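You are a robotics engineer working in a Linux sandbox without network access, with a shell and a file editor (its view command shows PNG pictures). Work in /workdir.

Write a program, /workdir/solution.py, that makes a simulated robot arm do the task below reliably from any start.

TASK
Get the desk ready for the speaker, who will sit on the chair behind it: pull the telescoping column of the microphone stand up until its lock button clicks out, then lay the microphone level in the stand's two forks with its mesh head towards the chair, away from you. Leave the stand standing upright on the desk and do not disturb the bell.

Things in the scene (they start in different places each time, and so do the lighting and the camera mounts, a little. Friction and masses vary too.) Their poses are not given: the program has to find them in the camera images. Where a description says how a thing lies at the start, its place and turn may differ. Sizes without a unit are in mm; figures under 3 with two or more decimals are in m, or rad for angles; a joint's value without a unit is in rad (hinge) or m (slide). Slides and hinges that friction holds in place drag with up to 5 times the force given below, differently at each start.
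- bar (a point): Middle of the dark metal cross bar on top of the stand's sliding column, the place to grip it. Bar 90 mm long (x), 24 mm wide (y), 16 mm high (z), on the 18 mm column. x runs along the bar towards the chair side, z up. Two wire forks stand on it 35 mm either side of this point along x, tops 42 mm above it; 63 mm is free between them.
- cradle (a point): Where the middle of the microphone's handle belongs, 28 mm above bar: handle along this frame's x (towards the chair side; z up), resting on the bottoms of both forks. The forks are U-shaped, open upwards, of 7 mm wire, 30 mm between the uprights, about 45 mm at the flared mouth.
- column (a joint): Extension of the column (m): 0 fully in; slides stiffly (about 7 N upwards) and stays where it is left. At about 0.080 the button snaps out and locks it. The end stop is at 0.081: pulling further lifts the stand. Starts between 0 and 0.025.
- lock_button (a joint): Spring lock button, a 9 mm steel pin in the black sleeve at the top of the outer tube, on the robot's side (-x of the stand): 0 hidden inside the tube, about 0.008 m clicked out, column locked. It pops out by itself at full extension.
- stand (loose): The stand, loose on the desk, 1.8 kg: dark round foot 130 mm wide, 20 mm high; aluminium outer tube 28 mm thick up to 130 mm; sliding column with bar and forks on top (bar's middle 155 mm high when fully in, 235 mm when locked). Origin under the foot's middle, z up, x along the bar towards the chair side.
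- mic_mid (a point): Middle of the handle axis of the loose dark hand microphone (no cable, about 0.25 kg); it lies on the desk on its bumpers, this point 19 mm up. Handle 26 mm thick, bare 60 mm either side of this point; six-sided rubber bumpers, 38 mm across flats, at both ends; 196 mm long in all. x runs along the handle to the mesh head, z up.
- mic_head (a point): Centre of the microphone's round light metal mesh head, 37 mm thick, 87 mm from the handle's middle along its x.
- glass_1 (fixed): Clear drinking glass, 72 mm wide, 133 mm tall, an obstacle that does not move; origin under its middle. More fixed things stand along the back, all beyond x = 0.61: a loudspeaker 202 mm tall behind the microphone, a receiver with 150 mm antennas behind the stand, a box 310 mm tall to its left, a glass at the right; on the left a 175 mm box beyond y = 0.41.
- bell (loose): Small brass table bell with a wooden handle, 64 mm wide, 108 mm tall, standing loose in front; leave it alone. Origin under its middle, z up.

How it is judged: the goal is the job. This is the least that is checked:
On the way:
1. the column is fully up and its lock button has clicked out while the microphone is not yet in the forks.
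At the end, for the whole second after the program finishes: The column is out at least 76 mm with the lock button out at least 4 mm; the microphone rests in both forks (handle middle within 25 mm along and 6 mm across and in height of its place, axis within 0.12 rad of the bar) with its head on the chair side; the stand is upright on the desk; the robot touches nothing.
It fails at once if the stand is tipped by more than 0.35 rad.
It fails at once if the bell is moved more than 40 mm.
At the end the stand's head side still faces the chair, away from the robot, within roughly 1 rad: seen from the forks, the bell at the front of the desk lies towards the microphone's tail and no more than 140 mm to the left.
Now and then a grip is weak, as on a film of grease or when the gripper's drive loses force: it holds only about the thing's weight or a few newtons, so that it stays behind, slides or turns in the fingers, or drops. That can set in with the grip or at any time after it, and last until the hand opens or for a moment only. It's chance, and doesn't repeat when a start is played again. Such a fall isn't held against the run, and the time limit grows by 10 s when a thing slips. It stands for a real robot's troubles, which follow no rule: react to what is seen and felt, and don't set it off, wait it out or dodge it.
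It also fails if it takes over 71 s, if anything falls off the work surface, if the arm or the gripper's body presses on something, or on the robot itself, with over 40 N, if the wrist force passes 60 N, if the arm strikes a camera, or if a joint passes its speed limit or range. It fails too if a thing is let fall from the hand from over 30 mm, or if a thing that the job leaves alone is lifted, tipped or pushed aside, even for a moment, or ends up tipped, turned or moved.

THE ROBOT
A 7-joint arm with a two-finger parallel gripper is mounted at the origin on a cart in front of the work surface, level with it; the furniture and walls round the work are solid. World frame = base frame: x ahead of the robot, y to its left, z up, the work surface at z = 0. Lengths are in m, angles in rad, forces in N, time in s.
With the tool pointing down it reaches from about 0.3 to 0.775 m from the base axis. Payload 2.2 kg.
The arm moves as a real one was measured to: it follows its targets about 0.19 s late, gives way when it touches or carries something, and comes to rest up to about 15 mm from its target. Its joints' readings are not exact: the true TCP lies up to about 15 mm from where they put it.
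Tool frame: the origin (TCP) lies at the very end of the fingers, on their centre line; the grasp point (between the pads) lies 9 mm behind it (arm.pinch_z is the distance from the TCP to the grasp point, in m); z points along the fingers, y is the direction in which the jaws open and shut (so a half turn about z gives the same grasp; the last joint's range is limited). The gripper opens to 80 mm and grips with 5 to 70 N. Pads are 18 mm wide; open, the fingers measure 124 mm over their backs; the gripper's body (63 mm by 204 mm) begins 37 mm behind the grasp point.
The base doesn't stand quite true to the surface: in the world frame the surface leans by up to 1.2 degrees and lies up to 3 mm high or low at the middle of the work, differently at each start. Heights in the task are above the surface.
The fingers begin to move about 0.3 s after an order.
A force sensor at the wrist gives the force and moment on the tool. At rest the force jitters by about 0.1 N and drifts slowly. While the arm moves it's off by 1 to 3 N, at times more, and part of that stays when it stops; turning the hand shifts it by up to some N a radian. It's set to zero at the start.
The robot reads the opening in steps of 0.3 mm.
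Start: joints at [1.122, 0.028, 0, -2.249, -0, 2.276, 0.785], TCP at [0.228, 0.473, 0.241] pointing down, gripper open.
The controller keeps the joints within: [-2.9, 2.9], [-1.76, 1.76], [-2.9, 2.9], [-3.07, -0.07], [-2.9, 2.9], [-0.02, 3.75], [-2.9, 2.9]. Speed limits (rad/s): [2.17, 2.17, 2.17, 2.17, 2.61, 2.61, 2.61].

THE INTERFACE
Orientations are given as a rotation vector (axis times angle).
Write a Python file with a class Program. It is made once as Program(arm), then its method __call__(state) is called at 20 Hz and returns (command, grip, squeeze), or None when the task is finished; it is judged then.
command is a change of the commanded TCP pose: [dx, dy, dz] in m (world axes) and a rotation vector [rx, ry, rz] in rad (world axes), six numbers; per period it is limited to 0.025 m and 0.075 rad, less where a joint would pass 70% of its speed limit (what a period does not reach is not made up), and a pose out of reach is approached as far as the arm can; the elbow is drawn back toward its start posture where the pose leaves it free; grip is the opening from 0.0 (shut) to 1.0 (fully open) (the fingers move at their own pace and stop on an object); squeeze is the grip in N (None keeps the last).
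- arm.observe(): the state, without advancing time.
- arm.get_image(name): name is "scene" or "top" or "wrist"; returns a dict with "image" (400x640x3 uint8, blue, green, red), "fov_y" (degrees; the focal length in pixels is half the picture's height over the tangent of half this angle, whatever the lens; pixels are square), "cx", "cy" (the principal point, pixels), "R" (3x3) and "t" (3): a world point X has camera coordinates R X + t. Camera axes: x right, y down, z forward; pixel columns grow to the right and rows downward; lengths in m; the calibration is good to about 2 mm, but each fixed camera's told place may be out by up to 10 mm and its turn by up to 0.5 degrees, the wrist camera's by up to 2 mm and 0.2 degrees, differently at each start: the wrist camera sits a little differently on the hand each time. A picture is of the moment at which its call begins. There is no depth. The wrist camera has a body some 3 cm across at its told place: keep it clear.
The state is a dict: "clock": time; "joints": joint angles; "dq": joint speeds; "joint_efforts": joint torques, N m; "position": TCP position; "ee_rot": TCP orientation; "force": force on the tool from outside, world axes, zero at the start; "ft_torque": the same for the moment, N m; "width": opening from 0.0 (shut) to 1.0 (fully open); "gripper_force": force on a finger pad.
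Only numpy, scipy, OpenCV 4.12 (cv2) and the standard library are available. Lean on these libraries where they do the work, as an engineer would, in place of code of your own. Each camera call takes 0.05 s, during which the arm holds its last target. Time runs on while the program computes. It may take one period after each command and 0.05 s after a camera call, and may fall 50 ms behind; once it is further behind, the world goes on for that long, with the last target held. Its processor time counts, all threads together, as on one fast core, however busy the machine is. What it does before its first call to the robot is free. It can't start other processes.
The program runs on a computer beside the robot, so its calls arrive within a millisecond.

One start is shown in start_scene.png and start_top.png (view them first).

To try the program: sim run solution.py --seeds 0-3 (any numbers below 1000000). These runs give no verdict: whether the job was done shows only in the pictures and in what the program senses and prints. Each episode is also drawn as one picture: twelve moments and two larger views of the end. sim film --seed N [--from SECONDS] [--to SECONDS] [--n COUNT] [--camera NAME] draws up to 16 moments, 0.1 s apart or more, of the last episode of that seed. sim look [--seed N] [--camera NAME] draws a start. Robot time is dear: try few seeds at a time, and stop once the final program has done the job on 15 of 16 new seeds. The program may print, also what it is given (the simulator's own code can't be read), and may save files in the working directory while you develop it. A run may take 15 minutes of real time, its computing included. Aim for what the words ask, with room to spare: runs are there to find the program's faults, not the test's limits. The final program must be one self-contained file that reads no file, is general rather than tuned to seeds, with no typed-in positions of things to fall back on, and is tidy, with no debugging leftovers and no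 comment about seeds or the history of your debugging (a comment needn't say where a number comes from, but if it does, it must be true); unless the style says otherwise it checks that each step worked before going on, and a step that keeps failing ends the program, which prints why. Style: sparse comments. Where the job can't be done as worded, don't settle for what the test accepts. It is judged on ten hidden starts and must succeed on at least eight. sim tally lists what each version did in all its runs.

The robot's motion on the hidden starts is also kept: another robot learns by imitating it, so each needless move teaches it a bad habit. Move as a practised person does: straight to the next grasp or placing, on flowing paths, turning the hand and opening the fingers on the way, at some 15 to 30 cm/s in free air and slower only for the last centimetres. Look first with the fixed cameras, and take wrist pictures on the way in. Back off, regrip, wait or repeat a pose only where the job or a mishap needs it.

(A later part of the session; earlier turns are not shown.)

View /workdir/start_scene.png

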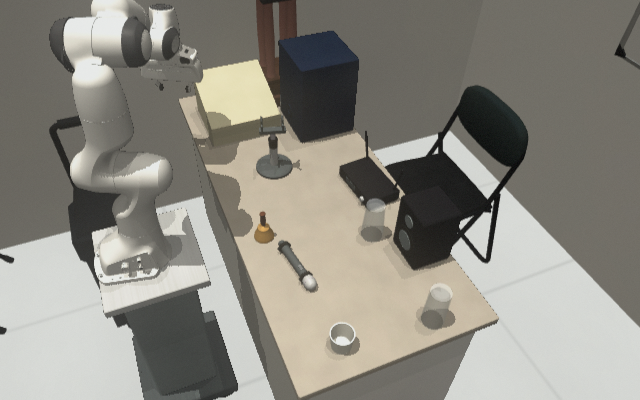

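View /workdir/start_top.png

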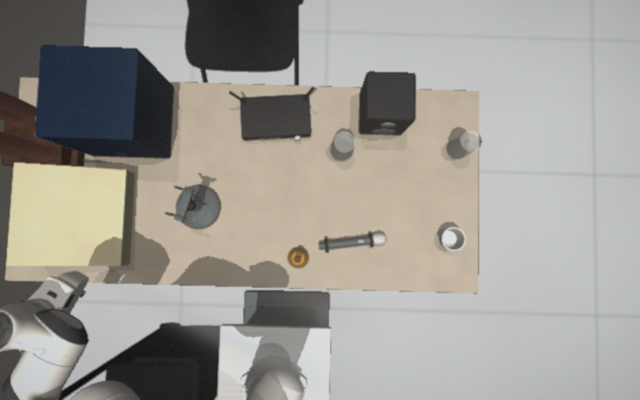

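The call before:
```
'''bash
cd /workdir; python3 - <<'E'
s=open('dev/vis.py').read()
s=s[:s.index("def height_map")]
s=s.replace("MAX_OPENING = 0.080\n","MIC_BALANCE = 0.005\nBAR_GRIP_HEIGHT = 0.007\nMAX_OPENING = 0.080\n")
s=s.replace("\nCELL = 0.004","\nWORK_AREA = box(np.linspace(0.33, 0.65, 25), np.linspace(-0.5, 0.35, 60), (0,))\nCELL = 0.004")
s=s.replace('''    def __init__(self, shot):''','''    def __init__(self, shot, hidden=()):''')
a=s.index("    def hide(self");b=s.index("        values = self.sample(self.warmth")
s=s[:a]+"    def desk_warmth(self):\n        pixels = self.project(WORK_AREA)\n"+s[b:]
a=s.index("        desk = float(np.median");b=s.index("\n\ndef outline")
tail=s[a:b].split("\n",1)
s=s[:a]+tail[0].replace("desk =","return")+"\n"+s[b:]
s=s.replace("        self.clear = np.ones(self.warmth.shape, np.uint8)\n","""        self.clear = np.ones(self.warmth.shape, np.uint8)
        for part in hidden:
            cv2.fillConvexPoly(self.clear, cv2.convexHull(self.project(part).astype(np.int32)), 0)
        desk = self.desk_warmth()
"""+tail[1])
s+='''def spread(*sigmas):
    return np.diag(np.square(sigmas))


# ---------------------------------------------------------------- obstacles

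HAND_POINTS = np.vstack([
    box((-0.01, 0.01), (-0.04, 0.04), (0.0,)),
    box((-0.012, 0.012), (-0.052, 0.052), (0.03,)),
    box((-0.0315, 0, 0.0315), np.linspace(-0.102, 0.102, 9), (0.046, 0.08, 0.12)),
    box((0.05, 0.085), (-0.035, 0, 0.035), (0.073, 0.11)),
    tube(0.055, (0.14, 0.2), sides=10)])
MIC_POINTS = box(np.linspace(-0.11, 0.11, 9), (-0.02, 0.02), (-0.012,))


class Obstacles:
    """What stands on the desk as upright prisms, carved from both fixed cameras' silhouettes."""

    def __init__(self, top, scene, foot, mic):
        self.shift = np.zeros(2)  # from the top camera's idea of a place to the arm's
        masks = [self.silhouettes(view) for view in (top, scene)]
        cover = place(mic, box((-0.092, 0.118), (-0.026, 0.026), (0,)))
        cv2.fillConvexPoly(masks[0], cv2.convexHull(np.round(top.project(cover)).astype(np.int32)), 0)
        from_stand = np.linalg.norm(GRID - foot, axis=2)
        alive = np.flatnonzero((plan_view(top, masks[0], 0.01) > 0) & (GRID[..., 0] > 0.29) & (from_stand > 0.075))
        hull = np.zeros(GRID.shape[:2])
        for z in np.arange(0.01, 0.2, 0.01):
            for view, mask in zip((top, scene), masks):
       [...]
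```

View /workdir/m.png

```text
seed 1: ran (19.57 s, 0.07 s of it while the program computed)
  peaks (forces smoothed over 0.04 s; joint_speed as a share of its limit): {'wrist_N': 16.15, 'joint_speed': 0.31}
  printed:
    Done: the column is locked and the microphone lies in the forks.
    grasp [0.005 0.    0.    0.   ] stand [ 0.5904  0.1553  0.2297  0.5529  0.0145 -0.0202  0.0855]
seed 1 drawn, picture: /workdir/pics/film_21_1.png
 0.00  228.5  473.1  242.0  1.12 e    0    0    0    0    0    0 tr   0   0   0 F   0.0   0.0   0.0 w 80.0 0  0.20
 0.28  228.5  473.1  242.0  1.12 e    0   -0    0   -0    0    0 tr  -0  -0  -0 F  -0.1  -0.1  -0.3 w 80.0 0 raise_column/approach 
 0.38  228.5  473.1  242.0  1.12 e    2   -2    4   -4    0    0 tr  -0  -0  -0 F  -0.2  -0.0  -0.1 w 80.0 0 raise_column/approach 
 0.47  229.1  472.8  242.0  1.12 e    8   -7   15  -14    0    0 tr  -0   0   0 F  -0.3   0.3  -0.1 w 80.0 0 raise_column/approach 
 0.57  232.2  471.9  243.8  1.11 e   17  -17   29  -30    3    0 tr  -0  -0   0 F  -0.3   0.9  -0.3 w 77.9 0 raise_column/approach 
 0.68  239.9  467.4  251.1  1.10 e   27  -27   37  -44    4    0 tr  -0  -0   0 F  -1.3   1.0  -1.6 w 69.1 0 raise_column/approach 
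 0.78  253.6  457.9  265.0  1.07 e   32  -34   33  -50    3   -0 tr  -0  -0   0 F  -0.7   1.3  -1.6 w 61.6 0 raise_column/approach 
 0.88  272.3  443.7  281.1  1.04 e   32  -37   19  -51    6   -2 tr  -0  -0   0 F  -0.6   0.6   0.5 w 60.1 0 raise_column/approach 
 0.97  292.9  426.5  293.3  1.00 e   31  -36    7  -50   11   -5 tr  -0  -0   0 F   0.6  -0.2   0.6 w 60.1 0 raise_column/approach 
 1.07  313.8  409.1  299.8  0.97 e   29  -35    0  -49   15   -7 tr  -0  -0   0 F  -0.5   0.4   1.1 w 60.1 0 raise_column/approach 
 1.18  333.9  392.3  301.2  0.93 e   28  -35   -1  -48   16   -7 tr  -0  -0   0 F  -0.7   0.1  -0.5 w 60.1 0 raise_column/approach 
 1.27  352.6  375.2  300.7  0.90 e   28  -34   -1  -48   15   -7 tr  -0  -0   0 F   0.2   0.6   0.5 w 60.1 0 raise_column/approach 
 1.38  370.3  357.7  300.5  0.87 e   30  -33   -1  -49   15   -7 tr  -0  -0   0 F   0.4   0.7   0.3 w 60.1 0 raise_column/approach 
 1.48  387.1  339.4  300.3  0.83 e   32  -31   -0  -49   15   -8 tr  -0  -0   0 F   0.5   0.8   0.3 w 60.1 0 raise_column/approach 
 1.57  403.4  320.7  300.1  0.80 e   35  -29   -0  -49   15   -9 tr  -0  -0   0 F  -0.4   0.5  -0.8 w 60.1 0 raise_column/approach 
 1.68  420.5  302.8  300.3  0.77 e   36  -28   -0  -50   17   -9 tr  -0  -0   0 F  -1.2   0.3  -0.0 w 60.1 0 raise_column/approach 
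 1.77  438.6  285.5  300.9  0.73 e   37  -27   -1  -51   20   -6 tr  -0  -0   0 F  -0.9   0.3  -0.1 w 60.1 0 raise_column/approach 
 1.88  457.3  268.6  301.2  0.70 e   38  -27   -1  -53   23   -2 tr  -0  -0   0 F  -0.1   0.5   1.0 w 60.1 0 raise_column/approach 
 1.98  476.2  251.5  301.4  0.67 e   38  -26   -1  -54   24    4 tr  -0  -0   0 F  -0.4   0.3   0.2 w 60.1 0 raise_column/approach 
 2.08  494.9  234.1  301.5  0.64 e   38  -25   -2  -56   23   12 tr  -0  -0   0 F   0.2   0.1  -0.1 w 60.1 0 raise_column/approach 
 2.17  513.4  217.0  301.7  0.60 e   38  -24   -2  -56   22   16 tr  -0  -0   0 F   0.6   1.0  -0.2 w 60.1 0 raise_column/approach 0.04
 2.33  539.2  193.5  301.8  0.56 e   30  -16   -3  -39   21   18 tr  -0   0   0 F   0.4  -0.8   0.3 w 60.1 0 raise_column/approach 
 2.42  552.6  182.1  301.1  0.54 e   28  -15   -9  -21   21   14 tr  -0   0   0 F  -0.5  -0.4   0.2 w 60.1 0 raise_column/approach 
 2.52  565.7  171.4  299.1  0.52 e   23  -12  -23    4   24   10 tr  -0   0   0 F  -0.3   0.4   1.4 w 60.1 0 raise_column/approach 0.02
 2.67  579.2  157.0  286.8  0.52 e   17   -4  -34   22   12    7 tr  -0   0   0 F   0.4  -0.6   0.8 w 60.1 0 raise_column/approach 
 2.77  584.3  151.0  274.0  0.52 e   13   -0  -35   21    0    8 tr  -0   0   0 F  -0.6  -0.3   1.5 w 60.1 0 raise_column/approach 
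 2.88  589.0  147.5  257.2  0.53 e    8    3  -28   13   -6   13 tr   0   0   0 F  -0.3   0.2  -0.2 w 60.1 0 raise_column/approach 
 3.02  593.0  145.9  234.5  0.54 e    4    4  -17    7  -16   17 tr   0   0   0 F   0.1  -0.6  -0.6 w 60.1 0 raise_column/approach 
 3.12  594.3  146.4  225.3  0.54 e    2    4  -17    5  -19   18 tr   0   0   0 F  -0.4  -0.2   0.1 w 60.1 0 raise_column/approach 
 3.23  595.4  147.5  218.1  0.54 e    1    3  -19    3  -18   18 tr   0   1   0 F   0.2   0.1  -0.1 w 60.1 0 raise_column/approach 
 3.38  595.8  148.3  206.8  0.54 e   -0    3  -19    2  -17   17 tr   0   1   0 F  -0.7   0.1  -0.2 w 60.1 0 raise_column/approach 
 3.48  595.9  148.6  199.7  0.54 e   -0    3  -20    3  -16   17 tr   0   1  -0 F  -0.0   0.1   0.4 w 60.1 0 raise_column/approach 
 3.58  595.7  148.9  191.4  0.54 e   -0    3  -18    3  -15   16 tr   0   1  -0 F  -0.3  -0.1  -0.2 w 60.1 0 raise_column/approach 
 3.67  595.3  149.3  183.0  0.54 e    0    3  -13    3  -15   16 tr   0   1  -0 F  -0.7  -0.1  -0.5 w 60.1 0 raise_column/approach 
 3.77  595.1  149.8  176.2  0.54 e    0    2   -7    2  -16   14 tr   0   1  -1 F  -0.4   0.4  -0.5 w 60.1 0 raise_column/approach 
 3.88  595.2  150.3  172.1  0.54 e    0    2   -3    1  -17   13 tr   0   1  -1 F  -0.5   0.4  -0.5 w 60.1 0 raise_column/grip/wait_for 
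 3.98  595.4  150.6  170.5  0.54 e   -0    1   -1    1  -16   10 tr   0   1  -1 F  -0.6   0.1  -0.2 w 60.1 0 raise_column/grip 
 4.08  595.8  150.9  170.3  0.54 e   -0    1   -1    2  -13    8 tr   0   2  -1 F  -0.4   0.1  -0.2 w 60.1 0 raise_column/grip 
 4.17  596.2  151.2  170.2  0.54 e   -1    1   -1    2  -10    6 tr   0   2  -2 F  -0.4   0.0   0.1 w 60.1 0 raise_column/grip 
 4.28  596.6  151.6  170.1  0.54 e   -1    1   -1    2   -8    4 tr  -0   2  -2 F  -0.4   0.1  -0.1 w 57.8 0 raise_column/grip 
 4.38  596.8  151.9  169.8  0.54 e   -1    0   -1    2   -5    3 tr  -0   2  -2 F  -0.4   0.1   0.1 w 49.3 0 raise_column/grip 
 4.47  596.8  152.2  169.3  0.54 e   -1   -0   -0    2   -3    1 tr  -1   2  -2 F  -0.6  -0.1   0.0 w 39.5 0 raise_column/grip 
 4.58  596.7  152.5  168.8  0.54 e   -1   -0    0    2   -2   -1 tr  -1   2  -2 F  -0.1  -0.0   0.0 w 29.4 0 raise_column/grip 
 4.67  596.5  153.3  168.5  0.54 e   -1   -1    1    1   -0   -3 tr  -1   2  -2 F  -1.3  -0.3   1.0 w 23.4 70 raise_column/grip 
 4.78  596.5  153.4  168.5  0.54 e   -1   -1    1    2    0   -5 tr  -1   2  -2 F  -1.8  -0.2   2.8 w 23.4 70 raise_column/pull 
 4.88  596.5  153.4  168.5  0.54 e   -1   -1    1    2    1   -6 tr  -1   2  -2 F  -1.8  -0.3   2.7 w 23.4 70 raise_column/pull 
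 4.97  596.5  153.4  168.5  0.54 e   -1   -1    3    3    1   -8 tr  -1   2  -2 F  -1.7  -0.6   2.3 w 23.4 70 raise_column/pull 
 5.08  596.5  153.4  168.5  0.54 e   -1   -1    9    3    2   -9 tr  -1   2  -2 F  -1.1  -0.3   0.5 w 23.4 70 raise_column/pull 
 5.17  596.5  153.4  168.6  0.54 e   -1   -1   17    3    2  -10 tr  -1   2  -2 F   0.2  -0.2  -2.8 w 23.4 70 raise_column/pull 
 5.28  596.6  153.4  168.7  0.54 e   -1   -1   28    3    2  -11 tr  -1   2  -2 F   1.5   0.1  -7.2 w 23.4 70 raise_column/pull 
 5.38  596.7  153.2  169.0  0.54 e   -1   -1   38    2    3  -11 tr  -1   2  -2 F   0.2  -0.7 -12.1 w 23.4 70 raise_column/pull 
 5.47  596.5  152.9  169.4  0.54 e   -1   -0   46    2    2  -12 tr  -1   2  -2 F  -0.1  -0.6 -15.4 w 23.4 70 raise_column/pull 
 5.58  595.3  153.3  171.2  0.54 e    0   -0   50    2   -1  -15 tr  -1   2  -2 F  -0.1  -0.3 -16.1 w 23.4 70 raise_column/pull 
 5.67  593.9  153.8  175.5  0.54 e    2   -1   50    0   -3  -18 tr  -1   2  -2 F  -0.5   0.1 -16.1 w 23.4 70 raise_column/pull 
 5.78  592.9  154.3  181.1  0.55 e    3   -1   47   -1   -4  -19 tr  -1   2  -2 F  -0.8   0.1 -15.8 w 23.4 70 raise_column/pull 
 5.88  592.4  154.4  186.0  0.55 e    3   -2   45   -2   -3  -20 tr  -1   2  -2 F  -0.7  -0.3 -15.7 w 23.4 70 raise_column/pull 
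 5.97  592.1  154.3  189.7  0.55 e    3   -1   44   -3   -2  -20 tr  -1   2  -2 F  -1.1  -0.2 -15.7 w 23.4 70 raise_column/pull 
 6.08  592.1  154.1  192.7  0.55 e    3   -1   44   -4   -2  -21 tr  -1   2  -2 F  -0.4  -0.4 -15.4 w 23.4 70 raise_column/pull 
 6.17  592.2  154.0  195.3  0.55 e    3   -1   44   -5   -2  -21 tr  -1   2  -2 F  -0.8  -0.2 -15.8 w 23.4 70 raise_column/pull 
 6.28  592.3  154.0  198.0  0.55 e    3   -1   45   -6   -2  -21 tr  -1   2  -2 F  -0.7  -0.2 -15.6 w 23.4 70 raise_column/pull 
 6.38  592.4  153.9  200.7  0.55 e    3   -1   45   -7   -2  -21 tr  -1   2  -2 F  -1.0  -0.1 -15.9 w 23.4 70 raise_column/pull 
 6.47  592.5  153.9  203.6  0.55 e    3   -1   45   -7   -3  -22 tr  -1   2  -2 F  -0.1  -0.3 -16.0 w 23.4 70 raise_column/pull 
 6.58  592.5  153.9  206.6  0.55 e    3   -1   45   -8   -3  -22 tr  -1   2  -2 F  -0.7  -0.0 -15.6 w 23.4 70 raise_column/pull 
 6.67  592.6  153.9  209.6  0.55 e    3   -1   45   -9   -3  -23 tr  -1   2  -2 F  -0.6  -0.5 -15.8 w 23.4 70 raise_column/pull 
 6.78  592.6  154.0  212.6  0.55 e    3   -1   45   -9   -3  -23 tr  -1   2  -2 F  -0.6  -0.3 -15.8 w 23.4 70 raise_column/pull 
 6.88  592.7  154.0  215.6  0.55 e    3   -1   45  -10   -3  -23 tr  -1   2  -2 F  -0.3  -0.1 -15.7 w 23.4 70 raise_column/pull 
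 6.97  592.7  154.0  218.5  0.55 e    3   -1   45  -11   -4  -23 tr  -1   2  -2 F  -0.7  -0.2 -15.6 w 23.4 70 raise_column/pull 
 7.08  592.8  154.1  221.5  0.56 e    3   -1   45  -11   -4  -24 tr  -1   2  -2 F  -0.6  -0.4 -15.5 w 23.4 70 raise_column/pull 
 7.17  592.9  154.1  224.4  0.56 e    3   -1   45  -12   -4  -24 tr  -1   2  -2 F  -0.8  -0.2 -15.9 w 23.4 70 raise_column/pull 
 7.28  593.0  154.2  227.4  0.56 e    3   -1   44  -12   -4  -24 tr  -1   2  -2 F  -0.5  -0.8 -15.9 w 23.4 70 raise_column/pull/wait_for 
 7.38  593.0  154.2  230.0  0.56 e    3   -1   33  -13   -4  -24 tr  -1   2  -2 F  -0.9  -0.4 -15.4 w 23.4 70 raise_column/pull/wait_for 
 7.47  593.0  154.3  230.8  0.56 e    3   -1    5  -13   -3  -25 tr  -1   2  -2 F  -1.4   0.1 -11.7 w 23.4 70 raise_column/pull/wait_for 
 7.58  592.4  155.0  230.2  0.56 e    3   -2   -3  -14   -4  -26 tr  -1   2  -2 F  -2.7   0.6  -0.6 w 23.4 70 raise_column/release/wait_for 
 7.67  592.7  156.1  230.0  0.56 e    3   -3   -3  -14   -1  -24 tr  -1   2  -2 F  -3.9  -0.2   3.5 w 23.4 70 raise_column/release/wait_for 
 7.78  592.7  156.2  229.9  0.56 e    3   -3   -3  -14   -1  -23 tr  -1   2  -2 F  -4.0  -0.0   3.9 w 23.4 70 raise_column/release/wait_for 
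 7.88  592.7  156.1  229.9  0.56 e    3   -3   -3  -14   -1  -24 tr  -1   2  -2 F  -4.0   0.0   4.3 w 23.4 70 raise_column/release/wait_for 
 7.97  591.8  156.6  228.4  0.56 e    4   -3   -1  -15   -2  -25 tr  -1   2  -2 F  -0.4   0.3  -0.2 w 29.4 0 raise_column/release/wait_for 
 8.07  592.9  156.2  227.7  0.56 e    3   -3   -0  -14    4  -23 tr  -1   2  -2 F  -0.5   0.1   0.2 w 39.0 0 raise_column/wait_for 
 8.18  593.7  155.2  227.8  0.56 e    2   -2    1  -12    6  -23 tr  -0   1  -2 F  -0.3   0.1   0.4 w 48.8 0 raise_column/wait_for 
 8.28  594.0  154.4  227.9  0.55 e    2   -1    7  -11    6  -23 tr   0   1  -2 F  -0.6  -0.0   0.0 w 57.8 0 raise_column/wait_for 
 8.38  594.2  154.0  228.0  0.55 e    1   -1   20  -10    6  -21 tr   0   1  -2 F  -0.7  -0.1  -0.1 w 59.8 0 raise_column/wait_for 
 8.47  595.9  154.2  231.1  0.55 e   -0   -1   37  -10   11  -16 tr   0   1  -2 F  -0.4  -0.0  -1.5 w 60.1 0 raise_column/wait_for 
 8.57  598.6  155.2  241.1  0.55 e   -3   -2   46  -10   20  -11 tr   0   1  -2 F  -0.0   0.0  -1.6 w 60.1 0 raise_column/wait_for 
 8.68  599.8  155.8  258.5  0.55 e   -5   -5   44  -14   22  -10 tr   0   1  -2 F  -0.5  -0.1  -1.2 w 60.1 0 raise_column/wait_for 
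 8.82  599.6  154.8  288.9  0.55 e   -9  -15   22  -29   28   -8 tr   0   1  -2 F  -0.2  -0.5   0.9 w 60.1 0 pick_mic/approach 
 8.93  598.3  151.4  302.2  0.54 e  -14  -29    9  -52   32   -6 tr   0   1  -2 F  -1.3   0.9   0.3 w 60.1 0 pick_mic/approach 
 9.03  597.0  142.4  308.5  0.52 e  -21  -42    3  -71   32   -5 tr  -0   1  -2 F  -0.3   0.8   0.5 w 60.1 0 pick_mic/approach 
 9.12  593.7  124.8  309.0  0.50 e  -27  -48    2  -81   26   -4 tr  -0   1  -2 F  -0.4   1.3   0.8 w 60.1 0 pick_mic/approach 
 9.22  587.5  100.5  307.2  0.46 e  -29  -48    4  -83   15   -5 tr  -0   1  -2 F   0.8   0.5   0.1 w 60.1 0 pick_mic/approach 
 9.32  579.2   73.9  306.1  0.41 e  -30  -45    5  -81    4   -7 tr  -0   1  -2 F  -0.6  -0.1  -0.0 w 60.1 0 pick_mic/approach 
 9.43  569.6   48.0  306.3  0.37 e  -29  -42    5  -78   -4   -9 tr  -0   1  -2 F  -0.6   0.2  -0.2 w 60.1 0 pick_mic/approach 
 9.53  559.6   23.3  307.3  0.33 e  -28  -41    4  -77   -8  -10 tr  -0   1  -2 F  -1.1  -0.1  -0.3 w 60.1 0 pick_mic/approach 
 9.62  549.8   -0.5  308.1  0.29 e  -26  -41    3  -76   -9   -9 tr  -0   1  -2 F  -0.8  -0.7   0.7 w 60.1 0 pick_mic/approach 
 9.72  540.1  -24.2  308.4  0.25 e  -25  -41    0  -75   -9   -9 tr  -0   1  -2 F  -0.2  -0.6  -0.1 w 60.1 0 pick_mic/approach 
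 9.82  530.6  -47.8  307.9  0.21 e  -25  -41   -8  -73   -8   -9 tr  -0   1  -2 F  -0.0   0.2   0.9 w 60.1 0 pick_mic/approach 
 9.93  521.3  -71.5  304.5  0.16 e  -24  -41  -21  -69   -6   -7 tr  -0   1  -2 F  -0.9   0.0   0.6 w 60.1 0 pick_mic/approach 
10.03  512.2  -95.1  295.4  0.12 e  -24  -41  -35  -63   -1   -6 tr  -0   1  -2 F  -0.5  -0.1   1.2 w 60.1 0 pick_mic/approach 
10.12  502.3 -118.6  279.5  0.07 e  -23  -41  -44  -60    3   -4 tr  -0   1  -2 F  -0.0  -0.1   1.5 w 60.1 0 pick_mic/approach 
10.22  490.9 -142.1  258.4  0.03 e  -19  -39  -48  -57    7   -0 tr  -0   1  -2 F  -0.5  -0.2   1.1 w 60.1 0 pick_mic/approach 0.03
10.38  474.2 -174.6  223.3 -0.01 e  -10  -27  -44  -37    3    9 tr  -0   1  -2 F  -1.2  -1.1  -0.6 w 60.1 0 pick_mic/approach 
10.47  467.4 -189.0  203.0 -0.04 e   -8  -22  -49   -9    4   11 tr  -0   1  -2 F  -0.3  -0.4   0.4 w 60.1 0 pick_mic/approach 
10.57  461.9 -201.2  180.2 -0.05 e   -6  -16  -50   19    8   10 tr  -0   1  -2 F  -1.0  -0.1  -0.3 w 60.1 0 pick_mic/approach 0.03
10.72  454.2 -214.5  144.6 -0.04 e    1   -4  -43   24    4    9 tr  -0   1  -2 F  -1.7  -0.8  -1.1 w 60.1 0 pick_mic/approach 
10.82  452.5 -217.9  124.8 -0.03 e    2    1  -41   17    4    9 tr  -0   1  -2 F  -1.6   0.5   0.5 w 60.1 0 pick_mic/approach 
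10.93  452.3 -217.6  104.7 -0.02 e    2    2  -32   11    4    8 tr  -0   1  -2 F  -0.5  -0.4  -0.0 w 60.1 0 pick_mic/approach 
11.07  451.0 -213.9   78.9 -0.02 e    4   -0  -17    6   -2    8 tr  -0   1  -2 F  -1.5   0.2  -0.2 w 60.1 0 pick_mic/approach 
11.18  450.2 -211.7   68.4 -0.02 e    5   -1  -15    5   -4    8 tr  -0   1  -2 F  -1.1   0.0  -0.0 w 60.1 0 pick_mic/approach 
11.28  450.1 -210.2   60.9 -0.01 e    5   -2  -16    5   -4    7 tr  -0   1  -2 F  -1.0   0.4   0.0 w 60.1 0 pick_mic/approach 0.02
11.43  450.1 -208.9   50.9 -0.01 e    6   -2  -17    5   -2    6 tr   0   1  -2 F  -0.7   0.2  -0.4 w 60.1 0 pick_mic/approach 
11.53  450.6 -208.5   44.7 -0.01 e    5   -2  -20    5   -1    6 tr   0   1  -2 F  -0.8  -0.3   0.1 w 60.1 0 pick_mic/approach 
11.62  451.0 -208.0   37.0 -0.01 e    5   -2  -19    4   -0    6 tr   1   0  -2 F  -1.0  -0.2  -0.0 w 60.1 0 pick_mic/approach 
11.72  451.1 -207.5   28.6 -0.01 e    5   -2  -15    4   -1    6 tr   1   0  -2 F  -1.1  -0.4   0.1 w 60.1 0 pick_mic/approach 
11.82  451.2 -207.2   21.0 -0.01 e    5   -3   -8    3   -2    5 tr   1   0  -2 F  -0.9   0.1  -0.2 w 60.1 0 pick_mic/approach 
11.93  451.6 -207.2   15.7 -0.01 e    5   -3   -3    3   -4    4 tr   2  -0  -3 F  -0.7   0.0  -0.1 w 60.1 0 pick_mic/grip/wait_for 
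12.03  452.4 -207.5   13.1 -0.01 e    4   -2   -1    4   -4    2 tr   2  -1  -3 F  -0.5  -0.2  -0.3 w 60.1 0 pick_mic/grip/wait_for 
12.12  453.5 -207.9   12.4 -0.01 e    3   -2    0    5   -3    1 tr   3  -1  -3 F  -0.5  -0.1  -0.2 w 60.1 0 pick_mic/grip/wait_for 
12.22  454.7 -208.4   12.7 -0.01 e    2   -1   -0    6   -0   -0 tr   3  -1  -3 F  -0.9   0.1   0.4 w 60.1 0 pick_mic/grip 
12.32  455.7 -208.8   13.2 -0.01 e    1   -1   -1    7    2   -1 tr   3  -2  -3 F  -0.7   0.0   0.1 w 60.1 0 pick_mic/grip 
12.43  456.3 -209.0   13.4 -0.01 e    0   -1   -1    8    4   -2 tr   4  -2  -3 F  -1.0  -0.1   0.4 w 60.1 0 pick_mic/grip 
12.53  456.6 -209.1   13.4 -0.02 e   -0   -1   -1    9    5   -4 tr   3  -2  -3 F  -1.0  -0.0   0.3 w 57.8 0 pick_mic/grip 
12.62  456.8 -209.1   13.2 -0.02 e   -0   -1   -1    9    5   -4 tr   3  -2  -4 F  -1.0   0.2   0.3 w 49.3 0 pick_mic/grip 
12.72  456.8 -209.2   13.0 -0.01 e   -0   -1   -1    7    5   -4 tr   3  -2  -4 F  -1.1   0.1   0.3 w 39.5 0 pick_mic/grip 
12.82  456.7 -209.4   12.7 -0.01 e   -0   -0   -0    4    4   -4 tr   3  -2  -4 F  -1.1   0.3   0.3 w 29.4 0 pick_mic/grip 
12.93  456.7 -209.6   12.7 -0.01 e   -0   -0   -0    1    4   -3 tr   3  -2  -4 F  -1.6   0.6   1.5 w 24.9 45 pick_mic/grip 
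13.03  456.8 -209.7   12.7 -0.00 e   -0   -0   -0   -1    4   -3 tr   3  -2  -4 F  -1.5   0.7   1.6 w 24.9 45 lay_mic/approach 
13.12  456.8 -209.7   12.6 -0.00 e   -0   -0    2   -4    4   -3 tr   3  -2  -4 F  -1.1   0.9   1.5 w 25.1 30 lay_mic/approach 
13.22  456.8 -209.7   12.6  0.00 e   -0   -0   11   -7    3   -3 tr   3  -2  -4 F  -1.7   1.1   1.3 w 25.1 29 lay_mic/approach 
13.32  457.1 -210.1   12.9  0.01 e   -1    0   27  -11    3   -1 tr   3  -2  -4 F  -0.9   0.4  -2.5 w 25.1 29 lay_mic/approach 
13.43  458.8 -211.0   15.8  0.01 e   -2    1   47  -15    7    3 tr   3  -2  -4 F  -0.9  -0.2  -3.6 w 25.1 29 lay_mic/approach 
13.53  461.6 -211.6   25.8  0.01 e   -5    2   62  -18   10    3 tr   3  -2  -3 F  -1.0   0.1  -4.5 w 25.1 29 lay_mic/approach 
13.62  464.9 -212.5   44.7  0.01 e   -9    3   69  -19    9    1 tr   3  -2  -3 F  -0.5   0.0  -3.3 w 25.1 29 lay_mic/approach 
13.72  468.0 -213.9   70.5  0.01 e  -11    7   68  -15   10   -1 tr   3  -2  -3 F  -0.7  -0.3  -3.2 w 25.1 29 lay_mic/approach 
13.82  470.2 -214.3   99.1  0.01 e  -10   15   65   -4   11   -3 tr   3  -2  -3 F  -0.0  -0.6  -3.2 w 25.1 29 lay_mic/approach 
13.93  471.4 -212.2  127.7  0.02 e   -5   28   61   15   11   -5 tr   3  -2  -3 F  -1.0  -0.7  -1.9 w 25.1 29 lay_mic/approach 
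14.03  473.1 -204.4  154.8  0.03 e    1   42   59   34   11   -7 tr   3  -2  -3 F  -1.5  -2.0  -2.4 w 25.1 29 lay_mic/approach 
14.12  477.2 -188.1  180.4  0.06 e    5   49   59   46   12  -11 tr   3  -2  -3 F  -1.1  -1.2  -2.2 w 25.1 29 lay_mic/approach 
14.22  484.2 -164.5  205.8  0.09 e    7   49   59   50   12  -13 tr   3  -2  -3 F  -1.6  -0.8  -0.6 w 25.1 29 lay_mic/approach 
14.32  492.5 -137.8  231.3  0.12 e    7   46   56   49   13  -15 tr   3  -2  -3 F  -1.3   0.4  -1.6 w 25.1 29 lay_mic/approach 
14.43  500.7 -111.3  256.6  0.16 e    8   43   48   48   14  -15 tr   3  -2  -3 F  -0.3   0.2  -2.0 w 25.1 29 lay_mic/approach 
14.53  508.4  -86.4  279.6  0.20 e    9   42   34   48   18  -14 tr   3  -2  -3 F  -1.1   0.8  -1.3 w 25.1 29 lay_mic/approach 
14.62  515.6  -62.7  297.1  0.23 e   10   42   19   48   22  -12 tr   3  -2  -3 F  -0.5   0.6  -0.5 w 25.1 29 lay_mic/approach 
14.72  522.5  -39.5  307.4  0.27 e   12   42    9   49   26  -10 tr   2  -2  -3 F  -0.7  -0.1  -1.1 w 25.1 29 lay_mic/approach 
14.88  531.2   -4.9  312.6  0.32 e   14   37    4   41   30   -7 tr   2  -2  -3 F  -0.2   0.5  -0.9 w 25.1 29 lay_mic/approach 
14.97  536.5   14.2  312.0  0.35 e   18   42    5   50   32   -7 tr   2  -2  -3 F  -0.8  -0.6  -2.0 w 25.1 29 lay_mic/approach 
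15.07  543.1   33.7  311.0  0.38 e   20   45    6   54   35   -7 tr   3  -2  -3 F  -0.4  -0.9  -1.8 w 25.1 29 lay_mic/approach 
15.22  555.1   68.1  310.7  0.44 e   19   40    6   44   33   -6 tr   3  -2  -3 F  -0.4   0.8  -2.7 w 25.1 29 lay_mic/approach 
15.32  562.2   88.2  310.4  0.47 e   20   41    6   48   31   -7 tr   3  -2  -3 F  -0.5  -0.5  -2.9 w 25.1 29 lay_mic/approach 
15.43  569.8  107.7  310.6  0.50 e   18   38    6   38   29   -6 tr   3  -2  -3 F  -0.3  -1.0  -1.2 w 25.1 29 lay_mic/approach 
15.57  580.6  136.7  310.6  0.55 e   11   19   -0   10   29   -6 tr   3  -2  -3 F  -0.6   1.2  -2.0 w 25.1 29 lay_mic/approach 
15.68  585.6  148.7  308.6  0.56 e    7    8  -11   -4   33   -5 tr   3  -2  -3 F  -0.5   1.2  -1.4 w 25.1 29 lay_mic/approach 
15.78  588.1  153.9  302.3  0.57 e    5    3  -16  -12   37   -6 tr   3  -2  -2 F  -0.0   0.8  -2.1 w 25.1 29 lay_mic/approach 
15.93  588.0  153.8  285.6  0.58 e    5    2   -9  -16   20  -11 tr   3  -2  -2 F  -0.3   0.3  -2.5 w 25.1 29 lay_mic/approach 
16.02  588.1  152.2  276.2  0.58 e    5    4   -9  -16    4  -15 tr   3  -2  -2 F  -0.6   0.0  -2.1 w 25.1 29 lay_mic/approach 
16.12  588.9  151.2  268.7  0.58 e    4    5  -10  -17  -10  -17 tr   3  -2  -2 F  -0.8  -0.5  -2.5 w 25.1 29 lay_mic/approach 
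16.23  591.3  151.6  261.8  0.58 e    2    5   -9  -17  -14  -17 tr   3  -2  -2 F  -0.8   0.1  -1.9 w 25.1 29 lay_mic/approach 
16.32  593.2  153.1  255.2  0.57 e   -0    3   -6  -16  -11  -17 tr   3  -2  -2 F  -1.8   2.6  -0.1 w 25.1 29 lay_mic/approach 
16.43  593.7  155.6  250.5  0.57 e   -1    1   -3  -16   -7  -16 tr   3  -2  -2 F  -1.0   1.0  -0.7 w 25.1 29 lay_mic/approach 
16.52  594.1  156.2  248.9  0.57 e   -1    0   -1  -15   -6  -14 tr   3  -2  -1 F  -1.8   0.9   1.0 w 25.1 29 lay_mic/bed_down/finish 
16.62  594.4  156.3  248.9  0.57 e   -2   -0   -1  -14   -5  -12 tr   3  -2  -2 F  -2.1   1.0   2.4 w 25.1 29 lay_mic/bed_down/finish 
16.73  594.7  156.4  248.9  0.57 e   -2   -0   -1  -12   -4  -10 tr   2  -2  -2 F  -2.3   1.1   2.5 w 25.1 29 lay_mic/release/wait_for 
16.82  595.0  156.5  248.9  0.57 e   -2   -0   -1  -10   -4   -8 tr   2  -2  -2 F  -2.2   0.7   2.3 w 25.1 29 lay_mic/release/wait_for 
16.93  595.3  156.5  248.9  0.57 e   -2   -0   -1   -7   -3   -6 tr   1  -2  -2 F  -2.0   0.8   2.2 w 25.1 29 lay_mic/release/wait_for 
17.02  595.6  156.5  248.8  0.56 e   -3   -0   -1   -5   -2   -4 tr   1  -2  -2 F  -0.6   0.3   0.3 w 27.4 0 lay_mic/release/wait_for 
17.12  595.9  155.4  247.6  0.56 e   -3    1    0   -4   -0   -2 tr   0  -2  -3 F  -0.5   0.2   0.2 w 36.0 0 lay_mic/release/wait_for 
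17.23  595.8  154.2  246.4  0.56 e   -3    2    2   -2   -1   -1 tr  -0  -1  -2 F  -0.5   0.2  -0.3 w 45.8 0 lay_mic/finish 
17.32  595.6  153.7  245.6  0.56 e   -3    3    5   -1   -1    1 tr  -1  -1  -2 F  -0.5  -0.1  -0.3 w 53.6 0 lay_mic/finish 
17.43  595.4  154.0  245.5  0.56 e   -3    2   13   -1   -2    2 tr  -1  -0  -2 F  -0.4  -0.1  -0.4 w 54.8 0 lay_mic/finish 
17.52  595.5  154.7  247.1  0.56 e   -3    2   25   -2    0    4 tr  -2  -0  -1 F  -0.1  -0.0  -0.5 w 55.1 0 lay_mic/finish 
17.62  596.2  155.5  253.0  0.56 e   -3    1   35   -3    9    8 tr  -2  -0  -1 F  -0.7   0.2  -0.8 w 55.1 0 lay_mic/finish 
17.73  596.6  155.7  264.6  0.56 e   -4    1   39   -3   16   13 tr  -2  -0  -1 F  -0.0   1.1  -0.8 w 55.1 0 lay_mic/finish 
17.82  596.3  155.3  280.9  0.56 e   -4    1   32   -2   18   18 tr  -2  -0  -1 F  -0.1   0.3  -0.3 w 55.1 0 lay_mic/finish 
17.93  596.0  154.8  297.7  0.56 e   -3    1   20   -1   21   22 tr  -2  -0  -1 F  -0.2   0.2   0.7 w 55.1 0 lay_mic/finish 
18.02  595.6  154.5  310.1  0.56 e   -3    2    8   -0   24   26 tr  -2  -0  -1 F  -0.2   0.2   0.9 w 55.1 0 lay_mic/finish 
18.12  595.1  154.3  315.6  0.56 e   -2    2    2    0   26   28 tr  -2   0  -0 F  -0.3  -0.2   1.0 w 55.1 0 lay_mic/finish 
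18.23  594.8  154.1  316.1  0.56 e   -2    2    2    0   24   28 tr  -2   0  -0 F  -0.4  -0.3  -0.0 w 55.1 0  
2.17 2 place_stand [ 0.5984  0.1511  0.1727  0.5447  0.01   -0.0238  0.0276] 1.0 hand [0.5134 0.217  0.3017 0.6034]
2.52 3 place_stand [ 0.5967  0.1499  0.1712  0.5442  0.0129 -0.022   0.0273] 1.0 hand [0.5657 0.1714 0.2991 0.5205]
2.88 4 place_stand [ 0.5957  0.1508  0.1705  0.5416  0.0149 -0.0202  0.0269] 1.0 hand [0.589  0.1475 0.2572 0.5311]
3.23 5 place_stand [ 0.5953  0.1522  0.1708  0.5442  0.0167 -0.0191  0.0271] 1.0 hand [0.5954 0.1475 0.2181 0.5391]
8.72 6 place_stand [ 0.5895  0.1564  0.2283  0.554   0.0142 -0.0226  0.085 ] 0.68 hand [0.6    0.1559 0.2689 0.5535]
10.22 7 place [ 0.4498 -0.219   0.0212 -0.0145  0.007   0.0018] 0.87 hand [ 0.4909 -0.1421  0.2584  0.0346]
10.57 8 place [ 0.4496 -0.2142  0.023  -0.0116  0.0126  0.0013] 0.93 hand [ 0.4619 -0.2012  0.1802 -0.0457]
10.93 9 place [ 0.4508 -0.2113  0.023  -0.0082  0.0178 -0.0111] 0.88 hand [ 0.4523 -0.2176  0.1047 -0.0235]
11.28 10 place [ 0.4513 -0.2099  0.0224 -0.006   0.0178 -0.0223] 0.79 hand [ 0.4501 -0.2102  0.0609 -0.0142]
14.78 11 placer [-0.0045  0.0011  0.0097 -0.0057  0.0084 -0.0388] 0.57 hand [ 0.5254 -0.0279  0.3103  0.2865]
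14.78 11 placer [-0.0046  0.0011  0.0098 -0.0058  0.0113 -0.039 ] 0.57 hand [ 0.5254 -0.0279  0.3103  0.2865]
14.78 11 placer [-0.0069  0.0005  0.0092  0.0034 -0.2333 -0.034 ] 0.35 hand [ 0.5254 -0.0279  0.3103  0.2865]
14.78 11 placer [ 0.0194  0.001   0.0095 -0.0007  0.0213 -0.028 ] 0.44 hand [ 0.5254 -0.0279  0.3103  0.2865]
14.78 11 placer [-0.0223  0.0008  0.0091  0.0037 -0.029  -0.0257] 0.15 hand [ 0.5254 -0.0279  0.3103  0.2865]
15.12 12 placer [-0.0046  0.0013  0.0094 -0.0066  0.0054 -0.0448] 0.6 hand [0.547  0.0448 0.3108 0.4028]
15.12 12 placer [-0.0046  0.0012  0.0095 -0.0057  0.0082 -0.0434] 0.58 hand [0.547  0.0448 0.3108 0.4028]
15.12 12 placer [-0.0069  0.0009  0.0091  0.0001 -0.2902 -0.0444] 0.27 hand [0.547  0.0448 0.3108 0.4028]
15.12 12 placer [ 0.0206  0.0011  0.0092 -0.0047  0.0212 -0.0826] 0.53 hand [0.547  0.0448 0.3108 0.4028]
15.12 12 placer [-0.0259  0.0015  0.0094 -0.0047  0.0877 -0.038 ] 0.1 hand [0.547  0.0448 0.3108 0.4028]
15.47 13 placer [-0.0051  0.0014  0.0083 -0.0092 -0.0223 -0.0946] 0.55 hand [0.5737 0.1181 0.3108 0.521 ]
15.47 13 placer [-0.0143  0.0011  0.0102 -0.0028 -0.068  -0.0537] 0.15 hand [0.5737 0.1181 0.3108 0.521 ]
15.47 13 placer [-0.0081  0.001   0.0079 -0.0029 -0.1343  0.0076] 0.35 hand [0.5737 0.1181 0.3108 0.521 ]
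15.47 13 placer [ 0.0208  0.0012  0.009  -0.006   0.0144 -0.0851] 0.41 hand [0.5737 0.1181 0.3108 0.521 ]
15.47 13 placer [-0.0242 -0.0009  0.0097 -0.0114 -0.0893 -0.0412] 0.12 hand [0.5737 0.1181 0.3108 0.521 ]
15.47 13 place_stand [ 0.5904  0.1553  0.2297  0.5529  0.0145 -0.0202  0.0855] 1.0 hand [0.5737 0.1181 0.3108 0.521 ]
15.82 14 placer [-0.0041  0.0004  0.0108 -0.0106 -0.0235 -0.0913] 0.31 hand [0.5882 0.1546 0.2972 0.5761]
15.82 14 placer [-0.0046  0.0009  0.0098 -0.0053 -0.005  -0.0724] 0.41 hand [0.5882 0.1546 0.2972 0.5761]
15.82 14 placer [ 0.0061  0.0003  0.0101 -0.0095 -0.5903 -0.1073] 0.21 hand [0.5882 0.1546 0.2972 0.5761]
15.82 14 placer [ 0.0174 -0.0008  0.0143 -0.0115  0.0268 -0.1086] 0.42 hand [0.5882 0.1546 0.2972 0.5761]
15.82 14 placer [-0.0224  0.0004  0.0088 -0.0121 -0.0421 -0.0952] 0.09 hand [0.5882 0.1546 0.2972 0.5761]
15.82 14 place_stand [ 0.5904  0.1553  0.2297  0.5529  0.0145 -0.0202  0.0855] 0.0 hand [0.5882 0.1546 0.2972 0.5761]
18.23 15 place [ 0.591   0.1534  0.2595  0.5526  0.0141 -0.2198] 0.68 hand [0.5948 0.1541 0.3161 0.5579]
```

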